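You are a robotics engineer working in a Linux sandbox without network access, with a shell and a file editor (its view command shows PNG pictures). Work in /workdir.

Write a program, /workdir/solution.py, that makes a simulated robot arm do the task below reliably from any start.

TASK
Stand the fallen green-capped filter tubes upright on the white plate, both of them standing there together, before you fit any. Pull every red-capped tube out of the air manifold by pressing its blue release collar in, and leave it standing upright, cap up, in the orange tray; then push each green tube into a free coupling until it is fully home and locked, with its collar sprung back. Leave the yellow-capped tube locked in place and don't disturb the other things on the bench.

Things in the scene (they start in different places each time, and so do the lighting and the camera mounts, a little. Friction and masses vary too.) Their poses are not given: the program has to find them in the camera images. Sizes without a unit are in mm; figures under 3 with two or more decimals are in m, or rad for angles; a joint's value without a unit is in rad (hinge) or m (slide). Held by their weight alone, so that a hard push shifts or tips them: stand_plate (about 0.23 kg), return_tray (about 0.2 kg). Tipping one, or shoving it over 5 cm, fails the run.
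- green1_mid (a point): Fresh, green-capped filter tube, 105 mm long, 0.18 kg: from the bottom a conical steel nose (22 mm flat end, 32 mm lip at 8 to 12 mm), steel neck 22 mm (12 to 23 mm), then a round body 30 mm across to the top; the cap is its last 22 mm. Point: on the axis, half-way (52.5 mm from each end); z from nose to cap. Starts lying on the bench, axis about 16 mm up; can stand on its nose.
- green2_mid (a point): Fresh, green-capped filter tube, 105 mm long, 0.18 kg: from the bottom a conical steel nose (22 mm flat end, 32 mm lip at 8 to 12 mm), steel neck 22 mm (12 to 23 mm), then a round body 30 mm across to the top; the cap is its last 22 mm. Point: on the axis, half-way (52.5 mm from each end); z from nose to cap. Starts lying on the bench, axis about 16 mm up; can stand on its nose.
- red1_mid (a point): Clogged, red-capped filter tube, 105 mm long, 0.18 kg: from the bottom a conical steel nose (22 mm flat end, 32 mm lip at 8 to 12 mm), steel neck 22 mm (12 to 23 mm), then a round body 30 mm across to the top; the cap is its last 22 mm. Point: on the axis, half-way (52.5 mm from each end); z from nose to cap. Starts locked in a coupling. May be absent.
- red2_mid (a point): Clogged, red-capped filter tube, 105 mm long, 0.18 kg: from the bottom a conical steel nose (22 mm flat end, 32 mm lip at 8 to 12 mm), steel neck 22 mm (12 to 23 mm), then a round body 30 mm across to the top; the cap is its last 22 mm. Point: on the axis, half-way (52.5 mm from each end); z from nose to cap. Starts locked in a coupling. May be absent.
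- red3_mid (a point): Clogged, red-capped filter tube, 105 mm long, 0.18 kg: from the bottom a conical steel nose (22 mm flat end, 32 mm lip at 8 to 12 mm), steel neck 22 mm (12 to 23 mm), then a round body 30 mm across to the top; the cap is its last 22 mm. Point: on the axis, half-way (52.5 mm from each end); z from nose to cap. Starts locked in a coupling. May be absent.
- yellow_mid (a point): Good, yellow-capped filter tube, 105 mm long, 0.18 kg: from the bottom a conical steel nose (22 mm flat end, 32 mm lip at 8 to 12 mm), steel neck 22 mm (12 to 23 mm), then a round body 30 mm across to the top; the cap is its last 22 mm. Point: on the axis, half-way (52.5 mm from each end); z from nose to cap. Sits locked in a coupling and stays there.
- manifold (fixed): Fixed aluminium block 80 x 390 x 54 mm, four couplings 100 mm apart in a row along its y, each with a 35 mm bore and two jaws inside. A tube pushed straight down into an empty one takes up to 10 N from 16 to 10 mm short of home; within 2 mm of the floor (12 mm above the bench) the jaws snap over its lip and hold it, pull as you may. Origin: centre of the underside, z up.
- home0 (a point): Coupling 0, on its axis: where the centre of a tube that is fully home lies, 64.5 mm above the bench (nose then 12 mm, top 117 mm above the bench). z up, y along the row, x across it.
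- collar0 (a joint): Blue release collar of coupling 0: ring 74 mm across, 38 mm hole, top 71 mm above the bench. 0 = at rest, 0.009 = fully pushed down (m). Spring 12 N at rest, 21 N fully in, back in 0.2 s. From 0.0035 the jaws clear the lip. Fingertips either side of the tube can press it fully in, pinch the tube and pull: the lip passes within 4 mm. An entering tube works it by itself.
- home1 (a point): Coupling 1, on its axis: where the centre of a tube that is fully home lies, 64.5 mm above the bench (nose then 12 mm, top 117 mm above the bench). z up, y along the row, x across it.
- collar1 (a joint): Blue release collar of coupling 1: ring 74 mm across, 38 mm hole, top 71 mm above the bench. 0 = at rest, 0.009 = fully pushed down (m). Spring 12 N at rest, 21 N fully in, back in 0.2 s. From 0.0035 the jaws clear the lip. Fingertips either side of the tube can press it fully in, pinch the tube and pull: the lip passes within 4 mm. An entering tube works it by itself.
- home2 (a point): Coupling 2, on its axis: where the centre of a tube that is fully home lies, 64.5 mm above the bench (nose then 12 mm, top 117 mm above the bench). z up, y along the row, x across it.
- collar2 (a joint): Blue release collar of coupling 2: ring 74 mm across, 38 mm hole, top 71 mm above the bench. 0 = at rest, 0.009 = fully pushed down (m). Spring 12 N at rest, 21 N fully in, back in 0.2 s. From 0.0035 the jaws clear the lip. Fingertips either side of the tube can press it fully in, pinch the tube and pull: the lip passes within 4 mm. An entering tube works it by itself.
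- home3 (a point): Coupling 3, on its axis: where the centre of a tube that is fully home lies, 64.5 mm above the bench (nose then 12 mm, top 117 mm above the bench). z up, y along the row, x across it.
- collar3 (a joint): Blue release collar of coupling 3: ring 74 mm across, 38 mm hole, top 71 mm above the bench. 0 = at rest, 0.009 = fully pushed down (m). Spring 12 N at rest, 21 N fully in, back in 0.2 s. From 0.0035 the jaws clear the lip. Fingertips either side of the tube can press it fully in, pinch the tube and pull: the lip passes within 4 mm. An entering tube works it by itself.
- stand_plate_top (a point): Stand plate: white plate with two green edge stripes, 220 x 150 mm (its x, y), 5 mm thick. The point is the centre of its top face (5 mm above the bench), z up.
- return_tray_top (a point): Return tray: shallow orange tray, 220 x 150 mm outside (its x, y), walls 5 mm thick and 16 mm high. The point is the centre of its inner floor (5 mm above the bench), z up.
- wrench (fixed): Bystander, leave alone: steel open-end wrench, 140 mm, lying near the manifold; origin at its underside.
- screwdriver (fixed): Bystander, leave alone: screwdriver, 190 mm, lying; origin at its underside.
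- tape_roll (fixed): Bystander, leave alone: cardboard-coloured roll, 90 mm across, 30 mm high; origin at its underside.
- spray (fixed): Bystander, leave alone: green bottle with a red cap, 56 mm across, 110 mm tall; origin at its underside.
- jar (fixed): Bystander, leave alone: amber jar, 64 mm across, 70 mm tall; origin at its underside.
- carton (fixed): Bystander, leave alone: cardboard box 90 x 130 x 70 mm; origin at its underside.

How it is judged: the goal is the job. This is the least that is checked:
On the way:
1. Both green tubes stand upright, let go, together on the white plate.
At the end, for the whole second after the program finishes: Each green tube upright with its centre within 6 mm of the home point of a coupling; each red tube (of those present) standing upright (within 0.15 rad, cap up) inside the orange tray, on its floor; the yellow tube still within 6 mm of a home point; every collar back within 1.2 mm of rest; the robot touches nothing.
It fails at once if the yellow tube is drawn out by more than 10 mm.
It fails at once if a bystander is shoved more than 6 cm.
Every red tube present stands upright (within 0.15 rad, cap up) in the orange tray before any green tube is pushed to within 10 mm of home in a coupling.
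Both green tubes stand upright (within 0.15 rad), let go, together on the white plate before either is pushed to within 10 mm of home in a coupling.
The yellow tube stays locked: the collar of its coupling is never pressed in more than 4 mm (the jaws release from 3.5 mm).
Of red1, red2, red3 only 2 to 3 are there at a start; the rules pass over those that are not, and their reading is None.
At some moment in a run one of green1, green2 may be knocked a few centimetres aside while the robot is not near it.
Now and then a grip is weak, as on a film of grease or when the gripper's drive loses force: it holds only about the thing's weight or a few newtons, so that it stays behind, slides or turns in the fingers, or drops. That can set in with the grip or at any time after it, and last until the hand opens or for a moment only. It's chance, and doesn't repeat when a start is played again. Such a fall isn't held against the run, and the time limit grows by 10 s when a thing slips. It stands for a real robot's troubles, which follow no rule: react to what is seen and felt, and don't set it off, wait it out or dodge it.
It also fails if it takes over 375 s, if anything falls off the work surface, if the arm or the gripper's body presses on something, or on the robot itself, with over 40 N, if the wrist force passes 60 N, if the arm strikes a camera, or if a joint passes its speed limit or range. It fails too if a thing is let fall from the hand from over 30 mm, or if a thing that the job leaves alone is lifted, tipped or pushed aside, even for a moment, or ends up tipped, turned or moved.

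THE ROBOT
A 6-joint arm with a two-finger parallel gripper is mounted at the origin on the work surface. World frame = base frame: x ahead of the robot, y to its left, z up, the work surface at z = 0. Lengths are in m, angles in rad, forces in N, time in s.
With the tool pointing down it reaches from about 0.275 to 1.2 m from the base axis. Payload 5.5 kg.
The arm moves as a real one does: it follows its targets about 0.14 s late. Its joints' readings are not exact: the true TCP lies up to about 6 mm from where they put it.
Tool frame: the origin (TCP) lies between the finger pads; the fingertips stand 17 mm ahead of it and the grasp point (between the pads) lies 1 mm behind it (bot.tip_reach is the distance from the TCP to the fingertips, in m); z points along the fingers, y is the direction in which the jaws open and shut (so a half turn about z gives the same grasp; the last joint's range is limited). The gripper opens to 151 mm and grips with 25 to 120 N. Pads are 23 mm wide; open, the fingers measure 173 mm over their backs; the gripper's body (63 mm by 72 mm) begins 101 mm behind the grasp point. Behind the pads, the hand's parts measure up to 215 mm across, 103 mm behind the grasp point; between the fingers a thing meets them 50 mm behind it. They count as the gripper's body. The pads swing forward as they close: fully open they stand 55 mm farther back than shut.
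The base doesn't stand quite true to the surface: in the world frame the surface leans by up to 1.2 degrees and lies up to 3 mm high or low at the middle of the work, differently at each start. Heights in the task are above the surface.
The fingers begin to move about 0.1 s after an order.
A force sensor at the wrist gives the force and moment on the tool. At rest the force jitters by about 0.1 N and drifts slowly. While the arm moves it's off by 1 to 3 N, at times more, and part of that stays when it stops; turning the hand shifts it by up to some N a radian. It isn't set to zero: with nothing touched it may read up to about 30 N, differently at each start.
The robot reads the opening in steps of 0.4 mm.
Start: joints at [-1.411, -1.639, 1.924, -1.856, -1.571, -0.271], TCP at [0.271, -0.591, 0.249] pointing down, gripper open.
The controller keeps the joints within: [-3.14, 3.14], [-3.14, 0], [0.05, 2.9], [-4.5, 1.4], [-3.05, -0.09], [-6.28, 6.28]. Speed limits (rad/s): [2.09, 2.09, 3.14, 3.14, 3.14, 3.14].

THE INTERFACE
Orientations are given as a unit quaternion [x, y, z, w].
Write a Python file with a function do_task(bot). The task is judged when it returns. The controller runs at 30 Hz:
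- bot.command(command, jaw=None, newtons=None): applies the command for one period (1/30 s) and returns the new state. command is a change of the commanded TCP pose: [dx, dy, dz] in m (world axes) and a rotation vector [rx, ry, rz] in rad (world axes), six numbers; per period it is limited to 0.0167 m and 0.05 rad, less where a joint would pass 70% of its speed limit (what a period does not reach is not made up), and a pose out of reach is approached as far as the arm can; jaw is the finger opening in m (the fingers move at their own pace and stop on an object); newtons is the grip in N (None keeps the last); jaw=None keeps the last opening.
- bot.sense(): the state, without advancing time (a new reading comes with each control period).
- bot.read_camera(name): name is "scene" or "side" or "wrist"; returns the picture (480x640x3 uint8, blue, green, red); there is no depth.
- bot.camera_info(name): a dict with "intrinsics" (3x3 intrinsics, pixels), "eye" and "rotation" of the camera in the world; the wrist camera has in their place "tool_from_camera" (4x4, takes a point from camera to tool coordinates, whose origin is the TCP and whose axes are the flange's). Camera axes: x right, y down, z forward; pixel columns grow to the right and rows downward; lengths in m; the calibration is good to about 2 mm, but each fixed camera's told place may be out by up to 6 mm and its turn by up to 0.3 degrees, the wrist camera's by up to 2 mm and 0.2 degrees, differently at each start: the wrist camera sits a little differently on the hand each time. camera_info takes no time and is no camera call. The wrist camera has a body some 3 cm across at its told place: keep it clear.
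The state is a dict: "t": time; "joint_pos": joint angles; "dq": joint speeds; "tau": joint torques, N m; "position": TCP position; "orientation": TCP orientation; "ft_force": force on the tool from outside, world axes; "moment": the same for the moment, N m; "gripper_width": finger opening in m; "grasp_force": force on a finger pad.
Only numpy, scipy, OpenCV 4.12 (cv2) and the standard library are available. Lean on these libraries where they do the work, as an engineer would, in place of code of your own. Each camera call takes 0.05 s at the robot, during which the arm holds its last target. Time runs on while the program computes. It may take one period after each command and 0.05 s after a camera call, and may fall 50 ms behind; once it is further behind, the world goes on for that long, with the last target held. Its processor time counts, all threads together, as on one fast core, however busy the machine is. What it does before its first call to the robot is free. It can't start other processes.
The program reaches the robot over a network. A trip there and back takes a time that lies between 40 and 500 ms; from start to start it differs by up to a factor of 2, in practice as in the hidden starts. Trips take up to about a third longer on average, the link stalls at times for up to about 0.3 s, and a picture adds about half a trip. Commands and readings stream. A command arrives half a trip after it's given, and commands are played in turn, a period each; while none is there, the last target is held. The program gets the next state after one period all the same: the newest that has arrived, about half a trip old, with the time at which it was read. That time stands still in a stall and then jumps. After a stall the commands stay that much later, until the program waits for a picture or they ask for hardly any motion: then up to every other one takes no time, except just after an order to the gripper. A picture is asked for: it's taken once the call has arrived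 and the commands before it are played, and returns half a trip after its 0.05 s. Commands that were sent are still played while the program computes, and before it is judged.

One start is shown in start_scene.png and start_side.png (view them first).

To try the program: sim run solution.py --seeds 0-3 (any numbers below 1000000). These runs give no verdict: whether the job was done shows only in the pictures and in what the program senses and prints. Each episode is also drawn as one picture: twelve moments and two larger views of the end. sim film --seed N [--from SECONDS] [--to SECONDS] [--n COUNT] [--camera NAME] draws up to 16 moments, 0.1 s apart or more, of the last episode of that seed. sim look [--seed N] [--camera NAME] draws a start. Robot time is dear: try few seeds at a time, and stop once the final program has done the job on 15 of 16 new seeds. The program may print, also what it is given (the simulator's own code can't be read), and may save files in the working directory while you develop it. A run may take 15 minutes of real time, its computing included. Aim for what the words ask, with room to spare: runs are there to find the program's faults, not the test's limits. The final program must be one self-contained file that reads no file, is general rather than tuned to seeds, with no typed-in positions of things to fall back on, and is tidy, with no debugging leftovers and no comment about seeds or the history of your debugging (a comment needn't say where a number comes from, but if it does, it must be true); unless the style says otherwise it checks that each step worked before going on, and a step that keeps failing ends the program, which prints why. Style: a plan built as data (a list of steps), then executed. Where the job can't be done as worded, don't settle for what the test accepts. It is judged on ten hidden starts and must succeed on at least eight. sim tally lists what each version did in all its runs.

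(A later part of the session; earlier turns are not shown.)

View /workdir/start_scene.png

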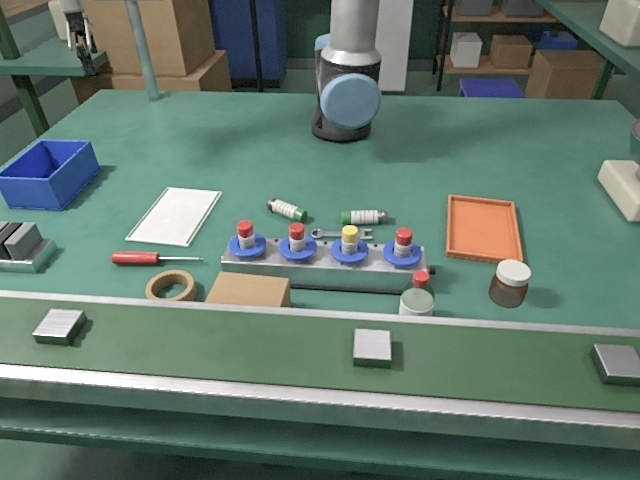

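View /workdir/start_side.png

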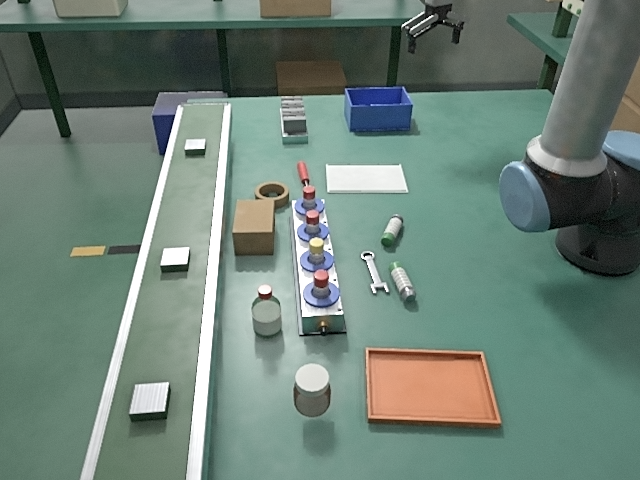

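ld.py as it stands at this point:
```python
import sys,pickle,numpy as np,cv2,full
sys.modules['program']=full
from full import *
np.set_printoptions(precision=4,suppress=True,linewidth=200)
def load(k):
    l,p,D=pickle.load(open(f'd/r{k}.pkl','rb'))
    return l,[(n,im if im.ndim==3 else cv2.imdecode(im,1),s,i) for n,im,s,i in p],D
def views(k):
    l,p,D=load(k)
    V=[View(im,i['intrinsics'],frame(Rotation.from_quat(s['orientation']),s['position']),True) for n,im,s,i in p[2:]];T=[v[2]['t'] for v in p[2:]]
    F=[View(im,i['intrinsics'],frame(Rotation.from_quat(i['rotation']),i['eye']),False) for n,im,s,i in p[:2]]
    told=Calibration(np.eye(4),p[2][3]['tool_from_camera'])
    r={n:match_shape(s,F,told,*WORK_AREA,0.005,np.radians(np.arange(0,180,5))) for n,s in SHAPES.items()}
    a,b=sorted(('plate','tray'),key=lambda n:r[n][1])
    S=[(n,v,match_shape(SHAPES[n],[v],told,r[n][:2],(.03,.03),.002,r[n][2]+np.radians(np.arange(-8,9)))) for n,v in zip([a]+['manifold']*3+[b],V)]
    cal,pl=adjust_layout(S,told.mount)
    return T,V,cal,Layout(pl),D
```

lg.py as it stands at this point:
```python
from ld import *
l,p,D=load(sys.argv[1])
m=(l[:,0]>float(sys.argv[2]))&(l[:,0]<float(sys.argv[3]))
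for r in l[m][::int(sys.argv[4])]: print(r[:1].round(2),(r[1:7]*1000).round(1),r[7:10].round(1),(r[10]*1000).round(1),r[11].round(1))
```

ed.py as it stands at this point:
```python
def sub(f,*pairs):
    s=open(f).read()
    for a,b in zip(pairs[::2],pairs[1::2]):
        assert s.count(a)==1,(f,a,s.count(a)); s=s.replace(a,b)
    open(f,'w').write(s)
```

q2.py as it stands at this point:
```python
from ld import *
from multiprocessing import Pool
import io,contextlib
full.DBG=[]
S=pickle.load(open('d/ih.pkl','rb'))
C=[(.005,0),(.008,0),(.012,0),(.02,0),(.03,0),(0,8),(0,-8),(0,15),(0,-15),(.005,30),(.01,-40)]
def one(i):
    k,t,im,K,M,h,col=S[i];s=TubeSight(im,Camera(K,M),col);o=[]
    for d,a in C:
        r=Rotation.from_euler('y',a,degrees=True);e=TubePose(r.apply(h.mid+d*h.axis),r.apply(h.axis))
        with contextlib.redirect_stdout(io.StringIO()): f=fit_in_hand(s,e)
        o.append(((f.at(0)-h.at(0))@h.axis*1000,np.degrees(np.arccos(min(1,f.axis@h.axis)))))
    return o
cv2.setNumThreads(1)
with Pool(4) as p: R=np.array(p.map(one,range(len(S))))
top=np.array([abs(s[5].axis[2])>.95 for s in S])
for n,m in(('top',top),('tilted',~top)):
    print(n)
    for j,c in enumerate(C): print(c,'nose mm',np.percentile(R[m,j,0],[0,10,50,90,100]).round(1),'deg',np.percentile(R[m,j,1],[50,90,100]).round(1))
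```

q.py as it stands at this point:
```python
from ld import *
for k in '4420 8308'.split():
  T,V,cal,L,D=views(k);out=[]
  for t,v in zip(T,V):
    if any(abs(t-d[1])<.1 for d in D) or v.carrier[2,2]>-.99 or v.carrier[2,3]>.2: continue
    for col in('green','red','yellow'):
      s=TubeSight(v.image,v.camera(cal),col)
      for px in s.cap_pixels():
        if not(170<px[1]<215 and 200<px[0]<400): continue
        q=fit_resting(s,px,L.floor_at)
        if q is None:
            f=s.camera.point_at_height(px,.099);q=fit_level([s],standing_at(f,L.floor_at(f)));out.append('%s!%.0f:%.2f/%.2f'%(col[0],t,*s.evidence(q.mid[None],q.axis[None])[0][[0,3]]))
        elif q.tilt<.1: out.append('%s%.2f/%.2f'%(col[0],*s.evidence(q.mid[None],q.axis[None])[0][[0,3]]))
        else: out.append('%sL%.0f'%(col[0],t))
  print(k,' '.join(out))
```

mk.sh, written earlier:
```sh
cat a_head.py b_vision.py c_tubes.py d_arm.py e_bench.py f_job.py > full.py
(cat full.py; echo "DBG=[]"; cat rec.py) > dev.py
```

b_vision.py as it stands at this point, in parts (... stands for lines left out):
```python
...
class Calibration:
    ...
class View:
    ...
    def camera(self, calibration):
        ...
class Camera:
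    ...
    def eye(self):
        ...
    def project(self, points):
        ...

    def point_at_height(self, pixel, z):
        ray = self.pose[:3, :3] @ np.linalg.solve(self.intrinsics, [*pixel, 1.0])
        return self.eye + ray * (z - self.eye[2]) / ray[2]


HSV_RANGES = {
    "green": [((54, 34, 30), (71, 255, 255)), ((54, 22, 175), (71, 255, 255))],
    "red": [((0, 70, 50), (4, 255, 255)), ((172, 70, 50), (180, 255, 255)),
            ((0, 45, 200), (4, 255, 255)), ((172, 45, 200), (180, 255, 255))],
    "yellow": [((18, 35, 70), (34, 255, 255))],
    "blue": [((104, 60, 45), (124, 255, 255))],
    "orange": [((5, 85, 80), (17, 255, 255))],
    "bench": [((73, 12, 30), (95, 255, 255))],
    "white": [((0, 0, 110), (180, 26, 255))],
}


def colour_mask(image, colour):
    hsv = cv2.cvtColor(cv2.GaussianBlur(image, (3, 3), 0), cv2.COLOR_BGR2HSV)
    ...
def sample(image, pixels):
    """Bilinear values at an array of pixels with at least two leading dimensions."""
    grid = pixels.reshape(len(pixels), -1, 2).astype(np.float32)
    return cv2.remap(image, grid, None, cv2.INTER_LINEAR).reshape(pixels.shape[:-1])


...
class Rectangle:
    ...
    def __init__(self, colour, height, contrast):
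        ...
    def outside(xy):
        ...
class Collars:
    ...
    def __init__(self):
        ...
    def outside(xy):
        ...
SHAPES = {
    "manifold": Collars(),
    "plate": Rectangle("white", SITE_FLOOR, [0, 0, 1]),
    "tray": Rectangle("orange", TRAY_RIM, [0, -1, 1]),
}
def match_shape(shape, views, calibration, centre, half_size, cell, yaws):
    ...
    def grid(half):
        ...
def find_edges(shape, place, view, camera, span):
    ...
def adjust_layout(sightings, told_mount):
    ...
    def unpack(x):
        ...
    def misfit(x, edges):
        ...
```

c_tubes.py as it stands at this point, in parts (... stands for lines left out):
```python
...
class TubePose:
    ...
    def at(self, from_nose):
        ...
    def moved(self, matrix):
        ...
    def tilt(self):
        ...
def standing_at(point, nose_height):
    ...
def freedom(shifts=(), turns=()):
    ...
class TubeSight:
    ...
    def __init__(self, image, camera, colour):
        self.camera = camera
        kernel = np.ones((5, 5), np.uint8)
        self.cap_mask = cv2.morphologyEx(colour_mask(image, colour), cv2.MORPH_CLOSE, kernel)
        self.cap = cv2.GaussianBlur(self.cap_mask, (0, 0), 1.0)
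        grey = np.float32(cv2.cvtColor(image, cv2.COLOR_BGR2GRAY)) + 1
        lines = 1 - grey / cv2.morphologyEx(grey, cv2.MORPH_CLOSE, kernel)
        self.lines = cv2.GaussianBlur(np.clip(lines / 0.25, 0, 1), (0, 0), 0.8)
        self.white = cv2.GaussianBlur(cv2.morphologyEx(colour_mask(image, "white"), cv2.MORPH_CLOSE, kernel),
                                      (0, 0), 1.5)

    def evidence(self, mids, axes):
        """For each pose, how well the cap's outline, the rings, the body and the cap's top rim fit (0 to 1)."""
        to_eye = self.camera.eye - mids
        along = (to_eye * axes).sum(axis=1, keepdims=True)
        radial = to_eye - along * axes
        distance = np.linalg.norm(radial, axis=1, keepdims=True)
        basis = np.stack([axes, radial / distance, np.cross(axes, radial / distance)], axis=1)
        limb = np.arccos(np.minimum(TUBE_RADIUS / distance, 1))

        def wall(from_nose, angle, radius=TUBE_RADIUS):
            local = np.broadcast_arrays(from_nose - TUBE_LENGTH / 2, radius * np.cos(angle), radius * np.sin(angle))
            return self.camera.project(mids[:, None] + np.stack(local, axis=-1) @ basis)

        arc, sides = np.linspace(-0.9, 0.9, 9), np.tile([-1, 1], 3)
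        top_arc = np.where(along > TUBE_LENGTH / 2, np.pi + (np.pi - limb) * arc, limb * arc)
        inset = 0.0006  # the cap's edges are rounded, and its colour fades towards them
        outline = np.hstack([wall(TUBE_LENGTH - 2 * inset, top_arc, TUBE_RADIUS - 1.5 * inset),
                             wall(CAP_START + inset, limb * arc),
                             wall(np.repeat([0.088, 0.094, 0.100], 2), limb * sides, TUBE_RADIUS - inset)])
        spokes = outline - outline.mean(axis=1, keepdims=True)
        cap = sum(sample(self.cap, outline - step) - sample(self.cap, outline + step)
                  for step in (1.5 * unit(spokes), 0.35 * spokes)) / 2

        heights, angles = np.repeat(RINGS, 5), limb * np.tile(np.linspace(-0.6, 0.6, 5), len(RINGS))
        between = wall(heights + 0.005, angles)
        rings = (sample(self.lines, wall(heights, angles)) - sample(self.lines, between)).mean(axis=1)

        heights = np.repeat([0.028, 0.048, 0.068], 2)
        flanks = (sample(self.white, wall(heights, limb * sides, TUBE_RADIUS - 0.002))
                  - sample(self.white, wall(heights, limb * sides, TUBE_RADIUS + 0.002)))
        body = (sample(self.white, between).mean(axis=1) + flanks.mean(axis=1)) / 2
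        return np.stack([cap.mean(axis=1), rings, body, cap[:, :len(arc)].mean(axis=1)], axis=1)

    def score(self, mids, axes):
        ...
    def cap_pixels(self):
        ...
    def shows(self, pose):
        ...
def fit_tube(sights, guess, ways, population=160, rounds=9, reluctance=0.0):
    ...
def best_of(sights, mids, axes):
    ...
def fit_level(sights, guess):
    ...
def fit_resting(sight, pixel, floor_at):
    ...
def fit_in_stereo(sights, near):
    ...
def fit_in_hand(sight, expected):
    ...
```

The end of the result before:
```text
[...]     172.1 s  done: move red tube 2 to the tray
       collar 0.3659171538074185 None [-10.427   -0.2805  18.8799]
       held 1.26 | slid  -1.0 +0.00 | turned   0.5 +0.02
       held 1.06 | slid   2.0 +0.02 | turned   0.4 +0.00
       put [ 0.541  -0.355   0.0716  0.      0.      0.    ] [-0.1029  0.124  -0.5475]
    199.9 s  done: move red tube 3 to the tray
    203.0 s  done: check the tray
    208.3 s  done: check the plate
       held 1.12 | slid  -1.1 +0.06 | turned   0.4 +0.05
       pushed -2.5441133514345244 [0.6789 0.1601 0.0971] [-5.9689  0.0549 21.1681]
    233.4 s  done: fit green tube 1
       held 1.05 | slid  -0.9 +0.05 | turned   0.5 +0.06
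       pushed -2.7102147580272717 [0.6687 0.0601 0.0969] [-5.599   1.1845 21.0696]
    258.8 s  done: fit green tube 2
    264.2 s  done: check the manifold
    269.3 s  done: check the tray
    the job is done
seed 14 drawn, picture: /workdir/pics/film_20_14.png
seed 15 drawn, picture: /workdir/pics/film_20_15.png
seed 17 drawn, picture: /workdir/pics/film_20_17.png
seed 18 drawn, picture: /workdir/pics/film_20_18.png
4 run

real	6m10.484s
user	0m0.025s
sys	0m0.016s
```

```bash
cd /workdir; python3 - <<'E'
from ld import *
exec(open('ov.py').read())
T,V,cal,L,D=views('4420');ims=[]
print([round(t,1) for t in T if 217<t<226])
for t,v in zip(T,V):
    if 217<t<224.5:
        s=TubeSight(v.image,v.camera(cal),'green');c=min(L.couplings,key=lambda c:abs(c[1]+.133));q=fit_level([s],standing_at(c,.012));print(t,s.evidence(q.mid[None],q.axis[None]))
        x,y=np.int32(s.camera.project(q.at(.09)));H=cv2.cvtColor(cv2.GaussianBlur(v.image,(3,3),0),cv2.COLOR_BGR2HSV);print(H[y-32:y+32:4,x].T)
        ims.append(np.vstack([overlay(v.image,s.camera,q,3,75),overlay(cv2.cvtColor(np.uint8(s.cap*255),8),s.camera,q,3,75)]))
ims=ims[:2]
T,V,cal,L,D=views('6215')
for d,col in ((D[-2],'green'),(D[5],'red')):
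    v=V[np.argmin(abs(np.array(T)-d[1]))];cam=Camera(v.intrinsics,cal.mount);s=TubeSight(v.image,cam,col);print(d[1])
    ims.append(np.vstack([overlay(v.image,cam,d[2],3,75),overlay(cv2.cvtColor(np.uint8(s.cap*255),8),cam,d[2],3,75)]))
cv2.imwrite('m.png',np.hstack(ims))
E
python3 lg.py 6215 168 187 12
```

View /workdir/m.png

```text
[219.4, 220.8, 222.5, 224.2, 225.9]
219.4 [[ 0.4667 -0.0025  0.0134  0.3942]]
[[118 107 107  90  72  70  73  71  73  73  72  71  71  87 111 112]
 [ 30  36  75  69  69  69  68  68  65  62  60  57  59  59  98 105]
 [118 133 125 100 119 118 116 109 106 111 115 121 130 129 188 201]]
220.7667 [[0.4526 0.0172 0.1581 0.4524]]
[[112 109 102  88  72  69  70  69  68  69  69  68  69  96 111 112]
 [ 30  37 106  90  77  75  77  76  76  76  74  77  77  84 123 120]
 [ 95 118  87  88 100 106 109 114 121 127 131 133 139 137 183 187]]
222.4667 [[ 0.507  -0.011   0.1355  0.4892]]
[[114 113 112 107  83  68  68  68  68  68  67  66  67  69  94 113]
 [ 94  83  48  71  65  56  54  48  45  43  38  36  31  27  42  58]
 [207 150 138 132 122 179 180 182 186 190 193 201 208 216 168 218]]
224.1583 [[0.7137 0.0194 0.     0.4476]]
[[113 113 112  86  69  67  67  67  67  69  68  72 105 112 113 112]
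 [131 112  73  51  75  77  76  76  75  71  68  66  98 120 120 115]
 [191 168  91 104 152 156 157 158 159 162 166 171 164 193 202 199]]
173.1667
100.1333
[168.02] [ 548.6 -368.4  150.4  548.3 -368.1  164.8] [ 6.6  4.7 -3.9] 50.1 0.0
[168.42] [ 549.1 -368.8  111.6  548.8 -368.6  143.1] [ 6.5  4.2 -2.3] 50.1 0.0
[168.82] [ 549.3 -368.9   97.   549.1 -368.8  105.5] [ 6.   5.2 -3.3] 50.1 0.0
[169.22] [ 549.3 -368.9   97.   549.2 -368.9   97. ] [ 6.4  4.9 -3.2] 50.1 0.0
[169.62] [ 549.3 -368.9   97.   549.2 -368.9   97. ] [ 6.4  5.  -3.3] 37.0 0.0
[170.02] [ 548.9 -368.7  122.1  549.4 -369.1   97.2] [ 6.5  4.3 -1.9] 28.5 30.3
[170.41] [ 553.2 -361.3  149.6  548.8 -368.6  133. ] [ 5.7  5.7 -3.2] 28.5 30.2
[170.82] [ 595.  -295.6  171.8  559.4 -351.2  152.6] [ 6.4  2.8 -5.4] 28.5 30.2
[171.22] [ 639.5 -225.7  195.4  599.8 -287.9  174.2] [ 5.7  3.8 -5.9] 28.5 30.2
[171.62] [ 679.4 -162.9  216.7  643.2 -219.9  197.2] [ 6.4  4.3 -5.9] 28.5 30.2
[172.02] [ 682.1 -158.7  218.1  679.5 -162.7  216.6] [ 7.   6.7 -5. ] 28.5 30.2
[172.42] [ 682.1 -158.7  218.1  681.9 -158.6  217.8] [ 6.3  5.1 -5.4] 28.5 30.2
[172.82] [ 682.1 -158.7  218.1  681.9 -158.6  217.9] [ 6.1  5.  -5.3] 28.5 30.2
[173.8] [ 682.6 -159.1  196.8  682.  -158.6  217.2] [ 6.6  5.2 -4.8] 28.5 30.2
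[174.2] [ 683.1 -159.5  175.5  682.6 -159.1  190.2] [ 6.5  5.6 -4.6] 28.5 30.2
[174.61] [ 683.1 -159.5  175.5  682.8 -159.3  175.3] [ 6.4  5.1 -5.4] 28.5 30.2
[175.01] [ 683.1 -159.5  175.5  682.9 -159.4  175.3] [ 6.4  5.4 -5.4] 28.5 30.2
[175.41] [ 683.1 -159.5  174.4  682.9 -159.4  175.3] [ 6.1  5.3 -5.4] 28.5 30.2
[175.81] [ 683.2 -159.5  168.   682.9 -159.4  173. ] [ 6.   5.1 -5.4] 28.5 30.2
[176.21] [ 683.2 -159.6  161.6  683.  -159.4  166.6] [ 6.   5.  -4.9] 28.5 30.2
[176.61] [ 683.3 -159.7  155.2  683.1 -159.5  160.2] [ 6.3  5.3 -5.4] 28.5 30.2
[177.01] [ 683.4 -159.7  148.8  683.1 -159.6  153.8] [ 6.2  5.3 -5.3] 28.5 30.2
[177.41] [ 683.5 -159.8  142.4  683.2 -159.6  147.4] [ 6.5  5.3 -5.1] 28.5 30.2
[177.81] [ 683.6 -159.8  136.   683.3 -159.7  141. ] [ 6.1  5.1 -5.4] 28.5 30.2
[178.21] [ 683.6 -159.8  134.   683.3 -159.7  134.8] [ 6.4  5.4 -5.2] 28.5 30.2
[178.61] [ 683.6 -159.9  131.   683.4 -159.7  133.8] [ 6.2  5.2 -5.4] 28.5 30.2
[179.] [ 683.7 -159.9  128.1  683.4 -159.7  130.9] [ 6.4  5.1 -5.1] 28.5 30.2
[179.41] [ 683.7 -159.9  125.3  683.5 -159.8  128. ] [ 6.5  5.3 -5.2] 28.5 30.2
[179.81] [ 683.7 -159.9  122.5  683.5 -159.8  125.2] [ 6.1  5.3 -4.3] 28.5 30.2
[180.2] [ 683.8 -160.   120.4  684.1 -160.   123.2] [5.2 7.3 5.4] 28.5 31.5
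[180.6] [ 683.8 -160.   118.3  684.3 -160.   121.2] [5.3 7.8 6.4] 28.5 31.6
[181.01] [ 683.8 -160.   117.5  683.9 -159.9  118.3] [ 7.   5.6 -2.8] 28.5 30.5
[181.4] [ 683.8 -160.   116.1  683.9 -159.9  117.3] [ 6.6  5.7 -2.8] 28.5 30.5
[181.81] [ 683.8 -160.   114.8  683.8 -159.9  115.9] [ 6.4  5.9 -2.8] 28.5 30.5
[182.2] [ 683.9 -160.   113.5  683.8 -159.9  114.6] [ 6.8  5.4 -2.9] 28.5 30.6
[182.61] [ 683.9 -160.   112.1  683.9 -160.   113.2] [ 6.5  5.4 -2.9] 28.5 30.6
[183.01] [ 683.9 -160.   110.7  683.9 -160.   111.9] [ 7.9  0.2 -8.7] 28.5 30.6
[183.41] [ 683.9 -160.   109.3  683.7 -159.9  110.2] [ 6.5  5.2 -5.4] 28.5 31.8
[183.81] [ 683.9 -160.1  108.   683.9 -160.   109.1] [4.9 6.3 0.7] 28.5 32.4
[184.2] [ 683.9 -160.1  107.6  684.5 -160.1  108.9] [ 1.8  9.6 14.4] 28.5 34.0
[184.6] [ 683.9 -160.1  108.9  684.7 -160.1  108.9] [ 1.1  9.9 16.7] 28.5 34.3
[185.01] [ 683.9 -160.1  109.   684.  -160.   109.1] [4.7 6.2 0.8] 28.5 32.5
[185.39] [ 683.9 -160.   110.4  683.8 -160.   109.2] [ 5.9  5.3 -4.4] 28.5 31.9
[185.81] [ 683.9 -160.   111.6  683.7 -159.9  110.3] [ 6.1  4.9 -5.8] 28.5 31.8
[186.2] [ 683.9 -160.   112.6  683.5 -159.9  111.3] [ 6.8  4.4 -9.7] 28.5 31.3
[186.61] [ 683.9 -160.   109.6  683.1 -159.7  111.5] [  8.1   4.  -16.5] 28.2 31.2
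```

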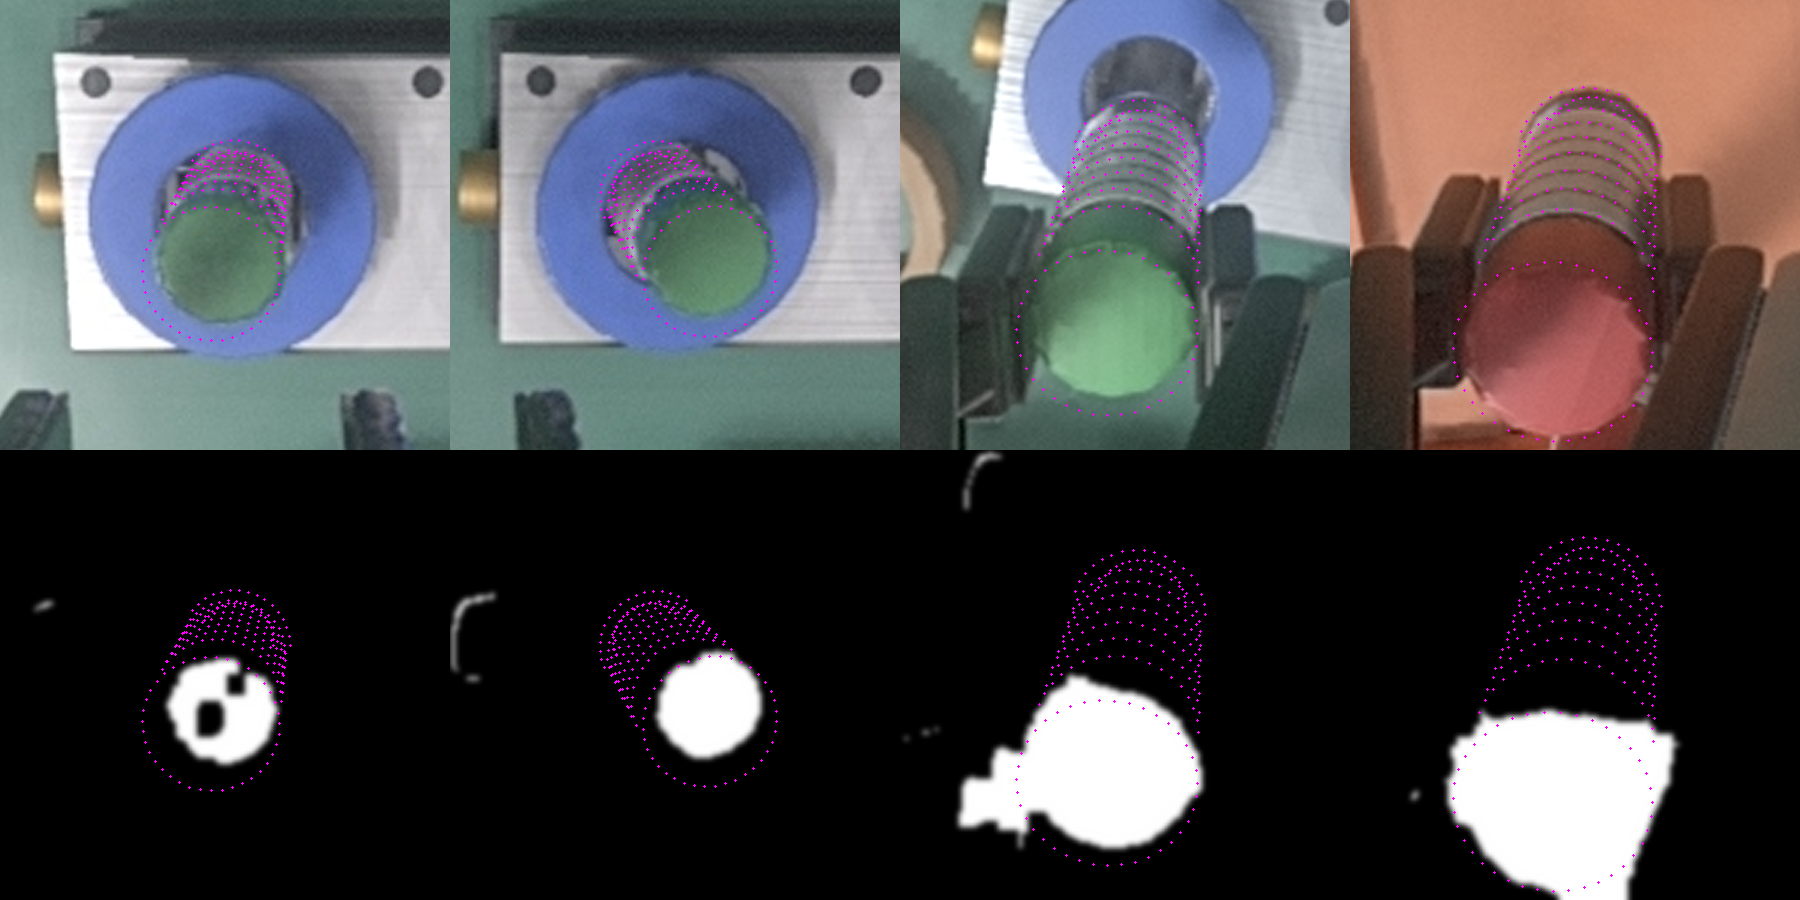

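```bash
cd /workdir; cat > mkst.py <<'E'
from ld import *
# standing-tube samples with their true places: couplings (occupied if colour seen) 
S=[];IH=pickle.load(open('d/ih.pkl','rb'));H=[]
for k in '4420 6215 5275 7309 0402 8308 0265'.split():
    T,V,cal,L,D=views(k)
    for t,v in zip(T,V):
        hsv=cv2.cvtColor(v.image[:240],cv2.COLOR_BGR2HSV);m=(hsv[...,0]>70)&(hsv[...,0]<98)&(hsv[...,1]>40);H.append(np.median(hsv[...,0][m]))
        if any(abs(t-d[1])<.1 for d in D) or v.carrier[2,2]>-.99 or v.carrier[2,3]>.2: continue
        cam=v.camera(cal)
        for c in L.couplings:
            x,y=cam.project(at_height(c,.117))
            if 170<y<215 and 170<x<420:
                h=np.median(hsv[int(y)-8:int(y)+8,int(x)-8:int(x)+8].reshape(-1,3),axis=0)
                col='green' if 55<h[0]<80 and h[1]>25 else 'red' if (h[0]<6 or h[0]>170) and h[1]>50 else 'yellow' if 15<h[0]<35 and h[1]>40 else None
                if col: S.append((k,t,v.image,cam,c,col,h,H[-1]))
    print(k,np.percentile(H[-len(T):],[0,10,50,90,100]),[(int(s[6][0]),int(s[7])) for s in S if s[0]==k and s[5]=='green'])
    if k in('6215','5275','4420','7309'):
      for d in D:
        t,held=d[1],d[2]
        if abs(held.mid[1])>1e-6 or (abs(held.axis[2])>.95 and held.mid[2]<.01): continue
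        v=V[np.argmin(abs(np.array(T)-t))]
        IH.append((k+'n',t,v.image,v.intrinsics,cal.mount,held,'red' if abs(held.axis[2])>.95 and held.mid[2]<.03 else 'green'))
pickle.dump(S,open('d/st.pkl','wb'));pickle.dump(IH,open('d/ih2.pkl','wb'));print(len(S),len(IH))
E
python3 mkst.py
```

```text
4420 [81. 82. 82. 82. 82.] [(71, 82), (68, 82), (68, 82), (68, 82), (68, 82), (68, 82), (68, 82), (68, 82), (68, 82), (68, 82), (68, 82), (68, 82), (68, 82), (69, 82), (68, 82), (68, 82), (71, 82), (68, 82), (68, 82), (68, 82), (69, 82), (68, 82), (68, 82), (68, 82), (68, 82), (68, 82), (68, 82), (68, 82), (68, 82), (69, 82), (68, 82), (68, 82), (68, 82), (68, 82), (68, 82), (68, 82), (68, 82), (68, 82), (71, 82), (68, 82), (68, 82), (68, 82), (68, 82), (68, 82), (68, 82), (69, 82), (67, 82), (68, 82), (68, 82), (68, 82), (68, 82), (69, 82), (68, 82), (68, 82), (71, 82), (68, 82), (68, 82), (68, 82), (68, 82), (68, 82), (68, 82), (68, 82)]
6215 [81. 81. 81. 81. 81.] [(68, 81), (70, 81)]
5275 [82. 82. 82. 82. 82.] [(66, 82), (66, 82)]
7309 [82. 82. 82. 82. 82.] [(66, 82), (66, 82)]
0402 [81. 81. 81. 81. 81.] [(66, 81), (66, 81)]
8308 [78. 82. 82. 82. 82.] [(68, 82), (68, 82)]
0265 [81. 81. 81. 81. 82.] [(66, 81), (67, 81)]
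99 120
```

```bash
cd /workdir; python3 - <<'E'
from ed import sub
sub('b_vision.py',"((54, 34, 30), (71, 255, 255))","((54, 34, 30), (74, 255, 255))",'"bench": [((73,','"bench": [((75,',
".reshape(pixels.shape[:-1])",".reshape(pixels.shape[:-1] + image.shape[2:])")
sub('c_tubes.py',"""        cap = sum(sample(self.cap, outline - step) - sample(self.cap, outline + step)
                  for step in (1.5 * unit(spokes), 0.35 * spokes)) / 2
""","""        near, far = 1.3 * unit(spokes), 0.35 * spokes
        filled = sample(self.cap, outline - far)
        contrast = np.linalg.norm(sample(self.shades, outline - near) - sample(self.shades, outline + near), axis=-1)
        cap = (0.3 * (filled - sample(self.cap, outline + far))
               + 0.25 * (sample(self.cap, outline - near) - sample(self.cap, outline + near))
               + 0.45 * filled.mean(axis=1, keepdims=True) * (1 - np.exp(-contrast / 0.4)))
""","        grey = np.float32(","        self.shades = np.log(cv2.GaussianBlur(np.float32(image), (0, 0), 0.7) + 20)\n        grey = np.float32(")
E
sh mk.sh 7; cat > q3.py <<'E'
from ld import *
from multiprocessing import Pool
import io,contextlib
cv2.setNumThreads(1);full.DBG=[]
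ST=pickle.load(open('d/st.pkl','rb'));IH=pickle.load(open('d/ih2.pkl','rb'))
def st(i):
    k,t,im,cam,c,col,h,_=ST[i];s=TubeSight(im,cam,col);q=fit_level([s],fit_level([s],standing_at(c,.012)));return *s.evidence(q.mid[None],q.axis[None])[0][[0,3]],np.linalg.norm((q.mid-c)[:2])*1000
def ih(i):
    k,t,im,K,M,h,col=IH[i];b=io.StringIO()
    with contextlib.redirect_stdout(b): r=fit_in_hand(TubeSight(im,Camera(K,M),col),h)
    return '%s %.0f %s %s'%(k,t,col[0],b.getvalue().strip())+(' <<<' if not np.array_equal(r.mid,h.mid) else ''),r.doubt>.004 or not np.array_equal(r.mid,h.mid)
with Pool(4) as p: A=np.array(p.map(st,range(len(ST))));B=p.map(ih,range(len(IH)))
for col in('green','red','yellow'):
    m=[s[5]==col for s in ST];print(col,np.percentile(A[m],[0,10,50,100],axis=0).T.round(2).tolist())
for s,f in B:
    if f: print(s)
E
export OMP_NUM_THREADS=1; python3 q3.py; python3 q2.py; python3 q.py
```

```text
green [[0.45, 0.46, 0.48, 0.64], [0.36, 0.41, 0.47, 0.69], [0.29, 0.82, 3.6, 4.76]]
red [[0.54, 0.55, 0.65, 0.7], [0.57, 0.6, 0.69, 0.76], [0.15, 0.42, 0.68, 1.78]]
yellow [[0.63, 0.66, 0.7, 0.75], [0.73, 0.77, 0.8, 0.84], [0.44, 0.66, 1.02, 1.39]]
4420 60 g held 0.89 | slid   9.0 +0.05 | turned  11.8 +0.11
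4420 324 g held 0.88 | slid   9.1 +0.05 | turned   6.1 +0.06
4420 371 g held 0.87 | slid   9.8 +0.07 | turned  11.7 +0.09
3838 32 g held 0.88 | slid   4.0 +0.02 | turned   3.0 +0.33
4420n 130 r held 0.88 | slid   3.7 +0.02 | turned   2.2 -0.05
6215n 100 r held 0.77 | slid   2.6 +0.01 | turned   1.4 +0.01
5275n 94 r held 0.88 | slid  -8.9 +0.20 | turned   1.4 +0.10 <<<
top
(0.005, 0) nose mm [-2.5 -0.3  5.   5.   5. ] deg [0. 0. 0.]
(0.008, 0) nose mm [-2.8 -1.1  1.4  8.   8. ] deg [0. 0. 0.]
(0.012, 0) nose mm [-2.5 -0.6  1.4 12.  12. ] deg [0. 0. 0.]
(0.02, 0) nose mm [-2.6 -0.7  1.3  3.6 10. ] deg [0. 0. 0.]
(0.03, 0) nose mm [-2.5 -0.7  1.2  3.6 10.4] deg [0. 0. 0.]
(0, 8) nose mm [-4.9 -3.9  0.3  3.8  8.5] deg [0.5 1.8 8. ]
(0, -8) nose mm [-7.4 -3.9  0.5  7.8 18. ] deg [ 0.9  8.  11.8]
(0, 15) nose mm [-8.1 -4.   0.1  7.1  9.3] deg [ 0.8  7.2 15. ]
(0, -15) nose mm [-7.5 -3.7 -0.   7.1 41.9] deg [ 0.8  2.4 15. ]
(0.005, 30) nose mm [-5.1 -4.  -0.2  2.3 20.3] deg [ 0.5  1.4 30. ]
(0.01, -40) nose mm [-5.2 -3.9  0.   2.7  8.3] deg [ 0.5  1.5 11.8]
tilted
(0.005, 0) nose mm [-1.4 -0.7  0.1  1.2  2.3] deg [0.  0.  6.1]
(0.008, 0) nose mm [-1.4 -0.8  0.1  1.2  4. ] deg [0. 0. 0.]
(0.012, 0) nose mm [-1.4 -0.8  0.1  1.2  4. ] deg [0. 0. 0.]
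(0.02, 0) nose mm [-1.4 -0.8  0.1  1.2  4.1] deg [0. 0. 0.]
(0.03, 0) nose mm [-1.7 -0.8  0.1  1.2  2.3] deg [0.  0.  6.1]
(0, 8) nose mm [-5.1 -0.7  0.   2.1  7.2] deg [8. 8. 8.]
(0, -8) nose mm [-5.6 -5.1  0.9  1.8  4.2] deg [4.2 8.  8. ]
(0, 15) nose mm [-5.6 -5.  -1.1  2.6  7.1] deg [3.4 5.8 6.7]
(0, -15) nose mm [-5.6 -5.1  0.5  2.4  6.9] deg [3.5 5.9 6.9]
(0.005, 30) nose mm [-5.9 -5.5  0.   2.6  7.1] deg [2.6 6.7 7.9]
(0.01, -40) nose mm [-6.4 -5.4 -2.5  2.   7.1] deg [4.2 6.7 7.2]
4420 g0.70/0.85 g0.72/0.88 r0.55/0.57 r0.68/0.75 r0.55/0.61 r0.69/0.72 r0.57/0.58 r0.68/0.71 r0.69/0.73 r0.68/0.69 g0.72/0.86 g0.71/0.85 g0.70/0.84 g0.70/0.86 g!219:0.47/0.44 g!221:0.44/0.41 y!221:0.17/0.15 g!222:0.48/0.50 g!226:0.46/0.44 y!226:0.17/0.14 g0.52/0.51 g!230:0.47/0.44 y!230:0.18/0.13 g0.54/0.52 g!233:0.48/0.42 y!233:0.18/0.12 g!235:0.52/0.36 g!241:0.49/0.45 y!241:0.17/0.17 g!243:0.50/0.49 y!252:0.12/0.09 g!275:0.47/0.44 g!276:0.45/0.40 y!276:0.18/0.15 g!278:0.52/0.51 g!282:0.45/0.38 y!282:0.17/0.12 g0.52/0.52 g!285:0.47/0.44 y!285:0.18/0.13 g0.54/0.51 g!289:0.47/0.45 y!289:0.18/0.13 g0.53/0.51 g!297:0.47/0.41 y!297:0.17/0.15 g!298:0.50/0.50 g!300:0.46/0.42 y!300:0.17/0.15 g!302:0.52/0.37 g!304:0.47/0.41 y!304:0.18/0.13 g0.53/0.52 g!333:0.47/0.41 g!334:0.44/0.40 y!334:0.18/0.12 g!336:0.51/0.51 g!339:0.46/0.41 y!339:0.18/0.15 g0.53/0.37 g!347:0.48/0.45 y!347:0.18/0.15 g!349:0.50/0.50 g!351:0.48/0.39 y!351:0.17/0.14 g!353:0.52/0.37 g!355:0.46/0.44 y!355:0.18/0.13 g!356:0.51/0.53 g!383:0.48/0.43 g!385:0.45/0.42 y!385:0.17/0.15 g!387:0.48/0.50 g!390:0.45/0.42 y!390:0.18/0.12 g0.53/0.50 g!394:0.48/0.42 y!394:0.18/0.13
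8308 g0.73/0.87 gL91 g0.70/0.79 g0.73/0.84 g0.70/0.81 r!116:0.30/0.17 g0.71/0.80 g0.70/0.79 g0.71/0.82 r0.62/0.69 r0.67/0.70 r0.63/0.69 r0.68/0.69 r0.66/0.67 g!170:0.05/0.03 g0.69/0.82 g!172:0.07/0.08 g0.70/0.82 g!196:0.05/0.02 g0.69/0.83 g0.56/0.50 g0.55/0.50 y0.70/0.80 r0.67/0.66
```

```bash
cd /workdir && wc -l [a-f]_*.py && cat a_head.py b_vision.py
```

```bash
cd /workdir && cat c_tubes.py d_arm.py
```

```bash
cd /workdir && cat e_bench.py
```

```bash
cd /workdir && cat f_job.py; cat rec.py mk.sh ld.py q3.py
```

```text
  121 a_head.py
  184 b_vision.py
  192 c_tubes.py
  170 d_arm.py
  124 e_bench.py
  613 f_job.py
 1404 total
"""Swap the clogged filter tubes of an air manifold for fresh ones.

The fixed cameras give a rough layout, and the wrist camera refines it together with the lean of
the bench and its own mounting. A plan (a list of steps) is then built and executed. Each step
looks at its tube afresh, acts, and checks the outcome by sight or by force; a step that fails is
tried again from whatever state the tube is then found in.

All planning is in the bench frame (z = 0 on the surface); units are m, rad, N and s.
A hand pose is [x, y, z, swing_x, swing_y, yaw]: the hand points down, is turned by yaw, and is
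then swung about a horizontal rotation vector.
"""
from collections import deque
from dataclasses import dataclass, replace
from functools import partial
from itertools import product
from typing import Callable

import cv2
import numpy as np
from scipy.optimize import least_squares
from scipy.spatial import ConvexHull
from scipy.spatial.transform import Rotation

# Tube, measured along its axis from the nose.
TUBE_LENGTH, TUBE_RADIUS, LIP_RADIUS, LYING_HEIGHT = 0.105, 0.015, 0.016, 0.0155
CAP_START, CAP_MIDDLE = 0.083, 0.094
RINGS = np.array([0.033, 0.043, 0.053, 0.063, 0.073])

# Manifold, plate and tray.
COUPLING_OFFSETS = np.array([-0.15, -0.05, 0.05, 0.15])
COLLAR_TOP, COLLAR_RADIUS, COLLAR_TRAVEL = 0.071, 0.037, 0.009
MANIFOLD_HALF, HOME_NOSE = np.array([0.195, 0.040]), 0.012
SITE_HALF = np.array([0.110, 0.075])
SITE_FLOOR, TRAY_RIM, TRAY_WALL = 0.005, 0.016, 0.005

# Hand and arm.
PERIOD = 1 / 30
TIP_REACH, PAD_HALF, FINGER_THICKNESS, FINGER_LINK = 0.017, 0.0115, 0.011, 0.080
JAW_WIDE, JAW_CLEAR, JAW_SNUG = 0.150, 0.050, 0.039
SPAN_ACROSS, SPAN_ENDWISE = 0.029, 0.104  # jaw openings with a tube held by its sides, or by its ends
GRIP = 30.0  # light enough for a tube to slide before the wrist is overloaded
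WRIST_SETBACK, WRIST_MIN_RADIUS, YAW_LIMIT, MAX_SWING = 0.382, 0.295, 4.3, 1.0
BUMP = 32.0  # the most that running into a hard stop by feel should give
CLEAR_VIEW_ROWS = 240  # rows of the wrist picture that the fingers never cover

# Working heights and rules.
TRAVEL_HEIGHT, SURVEY_HEIGHT, TALLEST_BYSTANDER = 0.175, 0.27, 0.115
HOVER = 0.055  # height above its destination at which a carried tube is looked at
GRIP_AT_TOP = 0.086
UPRIGHT_TILT = 0.13
ATTEMPTS = 7
WORK_AREA = ((0.65, 0.0), (0.40, 0.65))  # centre and half size of the part of the bench that is in reach and in view

UP = np.array([0.0, 0.0, 1.0])


class StepFailed(Exception):
    """A step did not do what it should; the message says what was seen or felt."""


# ---------------------------------------------------------------------------- geometry

def unit(v):
    return v / np.linalg.norm(v, axis=-1, keepdims=True)


def heading(angle):
    return np.stack([np.cos(angle), np.sin(angle), np.zeros_like(angle)], axis=-1)


def bearing(v):
    return np.arctan2(v[1], v[0])


def wrap(angle):
    return (angle + np.pi) % (2 * np.pi) - np.pi


def at_height(point, z):
    return np.array([point[0], point[1], z])


def frame(rotation, origin):
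    matrix = np.eye(4)
    matrix[:3, :3], matrix[:3, 3] = rotation.as_matrix(), origin
    return matrix


def transform(matrix, points):
    return points @ matrix[:3, :3].T + matrix[:3, 3]


def flat_frame(place):
    """Frame of something that stands on the bench at [x, y, yaw]."""
    return frame(Rotation.from_rotvec(place[2] * UP), at_height(place, 0.0))


def hand_pose(point, yaw, swing=(0.0, 0.0)):
    return np.array([*point, swing[0], swing[1], yaw])


def hand_frame(pose):
    turn = Rotation.from_rotvec([pose[3], pose[4], 0]) * Rotation.from_euler("xz", [np.pi, pose[5]])
    return frame(turn, pose[:3])


def pose_of(matrix):
    axis = np.cross(-UP, matrix[:3, 2])
    swing = axis / np.sinc(np.arccos(np.clip(-matrix[2, 2], -1, 1)) / np.pi)
    return hand_pose(matrix[:3, 3], bearing(Rotation.from_rotvec(-swing).apply(matrix[:3, 0])), swing)


def shifted(pose, offset):
    return pose + np.r_[offset, 0, 0, 0]


def tip_reach(opening):
    """How far the fingertips stand ahead of the TCP; they swing back as the jaws open."""
    return TIP_REACH - FINGER_LINK + np.sqrt(FINGER_LINK ** 2 - (opening / 2) ** 2)


# ---------------------------------------------------------------------------- pictures

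@dataclass
class Calibration:
    """Where the bench is in the robot's frame, and where the wrist camera is on the hand."""
    bench: np.ndarray
    mount: np.ndarray


@dataclass
class View:
    """A picture, and the robot-frame pose of what carried the camera (or of a fixed camera)."""
    image: np.ndarray
    intrinsics: np.ndarray
    carrier: np.ndarray
    on_wrist: bool

    def camera(self, calibration):
        pose = np.linalg.inv(calibration.bench) @ self.carrier
        return Camera(self.intrinsics, pose @ calibration.mount if self.on_wrist else pose)


@dataclass
class Camera:
    intrinsics: np.ndarray
    pose: np.ndarray

    @property
    def eye(self):
        return self.pose[:3, 3]

    def project(self, points):
        pixels = (points - self.eye) @ (self.pose[:3, :3] @ self.intrinsics.T)
        return pixels[..., :2] / pixels[..., 2:]

    def point_at_height(self, pixel, z):
        ray = self.pose[:3, :3] @ np.linalg.solve(self.intrinsics, [*pixel, 1.0])
        return self.eye + ray * (z - self.eye[2]) / ray[2]


HSV_RANGES = {
    "green": [((54, 34, 30), (74, 255, 255)), ((54, 22, 175), (71, 255, 255))],
    "red": [((0, 70, 50), (4, 255, 255)), ((172, 70, 50), (180, 255, 255)),
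            ((0, 45, 200), (4, 255, 255)), ((172, 45, 200), (180, 255, 255))],
    "yellow": [((18, 35, 70), (34, 255, 255))],
    "blue": [((104, 60, 45), (124, 255, 255))],
    "orange": [((5, 85, 80), (17, 255, 255))],
    "bench": [((75, 12, 30), (95, 255, 255))],
    "white": [((0, 0, 110), (180, 26, 255))],
}


def colour_mask(image, colour):
    hsv = cv2.cvtColor(cv2.GaussianBlur(image, (3, 3), 0), cv2.COLOR_BGR2HSV)
    return np.float32(np.any([cv2.inRange(hsv, low, high) for low, high in HSV_RANGES[colour]], axis=0))


def sample(image, pixels):
    """Bilinear values at an array of pixels with at least two leading dimensions."""
    grid = pixels.reshape(len(pixels), -1, 2).astype(np.float32)
    return cv2.remap(image, grid, None, cv2.INTER_LINEAR).reshape(pixels.shape[:-1] + image.shape[2:])


# ---------------------------------------------------------------------------- manifold, plate, tray

class Rectangle:
    """Outline of the plate or the tray, in its own frame."""
    reach = 0.16

    def __init__(self, colour, height, contrast):
        self.colour, self.height, self.contrast = colour, height, np.float32(contrast)
        along = np.linspace(-0.85, 0.85, 14)
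        sides = [np.array(n) for n in ((1, 0), (0, 1), (-1, 0), (0, -1))]
        edge = np.array([(n + t * n[::-1]) * SITE_HALF for n in sides for t in along])
        self.points = np.c_[edge, np.full(len(edge), height)]
        self.normals = np.c_[np.repeat(sides, len(along), axis=0), np.zeros(len(edge))]

    @staticmethod
    def outside(xy):
        return (np.abs(xy) - SITE_HALF).max(axis=-1)


class Collars:
    """Outline of the four collars, in the manifold's frame (x along the row)."""
    reach, colour, height, contrast = 0.22, "blue", COLLAR_TOP, np.float32([1, -1, 0])

    def __init__(self):
        self.normals = np.tile(heading(np.linspace(0, 2 * np.pi, 36, endpoint=False)), (4, 1))
        centres = np.repeat([[x, 0, COLLAR_TOP] for x in COUPLING_OFFSETS], 36, axis=0)
        self.points = centres + COLLAR_RADIUS * self.normals

    @staticmethod
    def outside(xy):
        return np.hypot(xy[..., :1] - COUPLING_OFFSETS, xy[..., 1:]).min(axis=-1) - COLLAR_RADIUS


SHAPES = {
    "manifold": Collars(),
    "plate": Rectangle("white", SITE_FLOOR, [0, 0, 1]),
    "tray": Rectangle("orange", TRAY_RIM, [0, -1, 1]),
}


def match_shape(shape, views, calibration, centre, half_size, cell, yaws):
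    """Best [x, y, yaw] of a shape in a top-down map of its colour around a centre."""
    def grid(half):
        xs, ys = (cell * np.arange(-round(h / cell), round(h / cell) + 1) for h in half)
        return np.stack(np.meshgrid(xs, ys, indexing="ij"), axis=-1)

    cells = grid(np.add(half_size, shape.reach)) + centre
    points = np.dstack([cells, np.full(cells.shape[:2], shape.height)])
    top_down = sum(sample(colour_mask(v.image, shape.colour), v.camera(calibration).project(points))
                   for v in views) / len(views)
    patch, matches = grid([shape.reach] * 2), []
    for yaw in yaws:
        outside = shape.outside(patch @ flat_frame([0, 0, yaw])[:2, :2])
        inner, border = outside < 0, (outside >= 0) & (outside < 0.02)
        template = np.float32(inner / inner.sum() - border / border.sum())
        _, score, _, (col, row) = cv2.minMaxLoc(cv2.matchTemplate(top_down, template, cv2.TM_CCORR))
        matches.append((score, *cells[row + len(patch) // 2, col + len(patch) // 2], yaw))
    score, *place = max(matches)
    if score < 0.25:
        raise StepFailed(f"nothing {shape.colour} has the expected shape")
    return np.array(place)


def find_edges(shape, place, view, camera, span):
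    """Where the shape's top outline really runs in a picture: (indices, pixels, pixel normals)."""
    placed = flat_frame(place)
    points, normals = transform(placed, shape.points), shape.normals @ placed[:3, :3].T
    pixels = camera.project(points)
    along = unit(camera.project(points + 0.001 * np.cross(UP, normals)) - pixels)
    outward = along[:, ::-1] * [-1, 1]
    offsets = np.arange(-span - 1, span + 1.1, 0.25)
    profiles = sample(np.float32(view.image) @ shape.contrast,
                      pixels[:, None] + offsets[:, None] * outward[:, None])
    drop = profiles[:, :-8] - profiles[:, 8:]
    strength = drop.max(axis=1)
    near_peak = np.abs(np.arange(drop.shape[1]) - drop.argmax(axis=1)[:, None]) < 8
    weights = np.clip(drop - 0.6 * strength[:, None], 0, None) * near_peak + 1e-9
    found = pixels + outward * (weights @ offsets[4:-4] / weights.sum(axis=1))[:, None]
    wall_hidden = ((camera.eye - points) * normals).sum(axis=1) < 0.015
    in_view = ((pixels > 8) & (pixels < [632, CLEAR_VIEW_ROWS + 30])).all(axis=1)
    good = np.flatnonzero((strength > 14) & wall_hidden & in_view)
    return good, found[good], outward[good]


def adjust_layout(sightings, told_mount):
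    """Fit the bench plane, the camera mount and the shapes' places to outlines in wrist pictures.

    A sighting is (shape name, view, rough place in that view).
    """
    names = list(SHAPES)
    spread = np.array([0.005, 0.015, 0.015, 0.0025, 0.0025, 0.0025, 0.0012, 0.0012] + [0.002] * len(names))
    rough = {name: place for name, _, place in sightings}
    middle = at_height(np.mean(list(rough.values()), axis=0), 0.0)

    def unpack(x):
        lean = Rotation.from_rotvec([x[1], x[2], 0])
        bench = frame(lean, middle + x[0] * UP - lean.apply(middle))
        mount = told_mount @ frame(Rotation.from_rotvec(x[3:6]), [x[6], x[7], 0])
        return Calibration(bench, mount), dict(zip(names, x[len(spread):].reshape(-1, 3)))

    def misfit(x, edges):
        calibration, places = unpack(x)
        errors = []
        for (name, view, _), (index, pixels, outward) in zip(sightings, edges):
            outline = SHAPES[name].points[index] + x[8 + names.index(name)] * SHAPES[name].normals[index]
            drawn = view.camera(calibration).project(transform(flat_frame(places[name]), outline))
            errors.append(((drawn - pixels) * outward).sum(axis=1))
        return np.concatenate(errors + [x[:len(spread)] / spread])

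    x = np.concatenate([np.zeros(len(spread))] + [rough[name] for name in names])
    for round_, span in enumerate((7, 5, 3, 2)):
        calibration, places = unpack(x)
        edges = [find_edges(SHAPES[name], places[name] if round_ else place, view,
                            view.camera(calibration), span) for name, view, place in sightings]
        fit = least_squares(misfit, x, args=(edges,), loss="soft_l1", f_scale=0.4, x_scale=0.002, max_nfev=25)
        x = fit.x
    if min(len(index) for index, _, _ in edges) < 16 or np.median(np.abs(fit.fun)) > 0.8:
        raise StepFailed("the outlines of manifold, plate and tray do not fit the pictures")
    return unpack(x)
```

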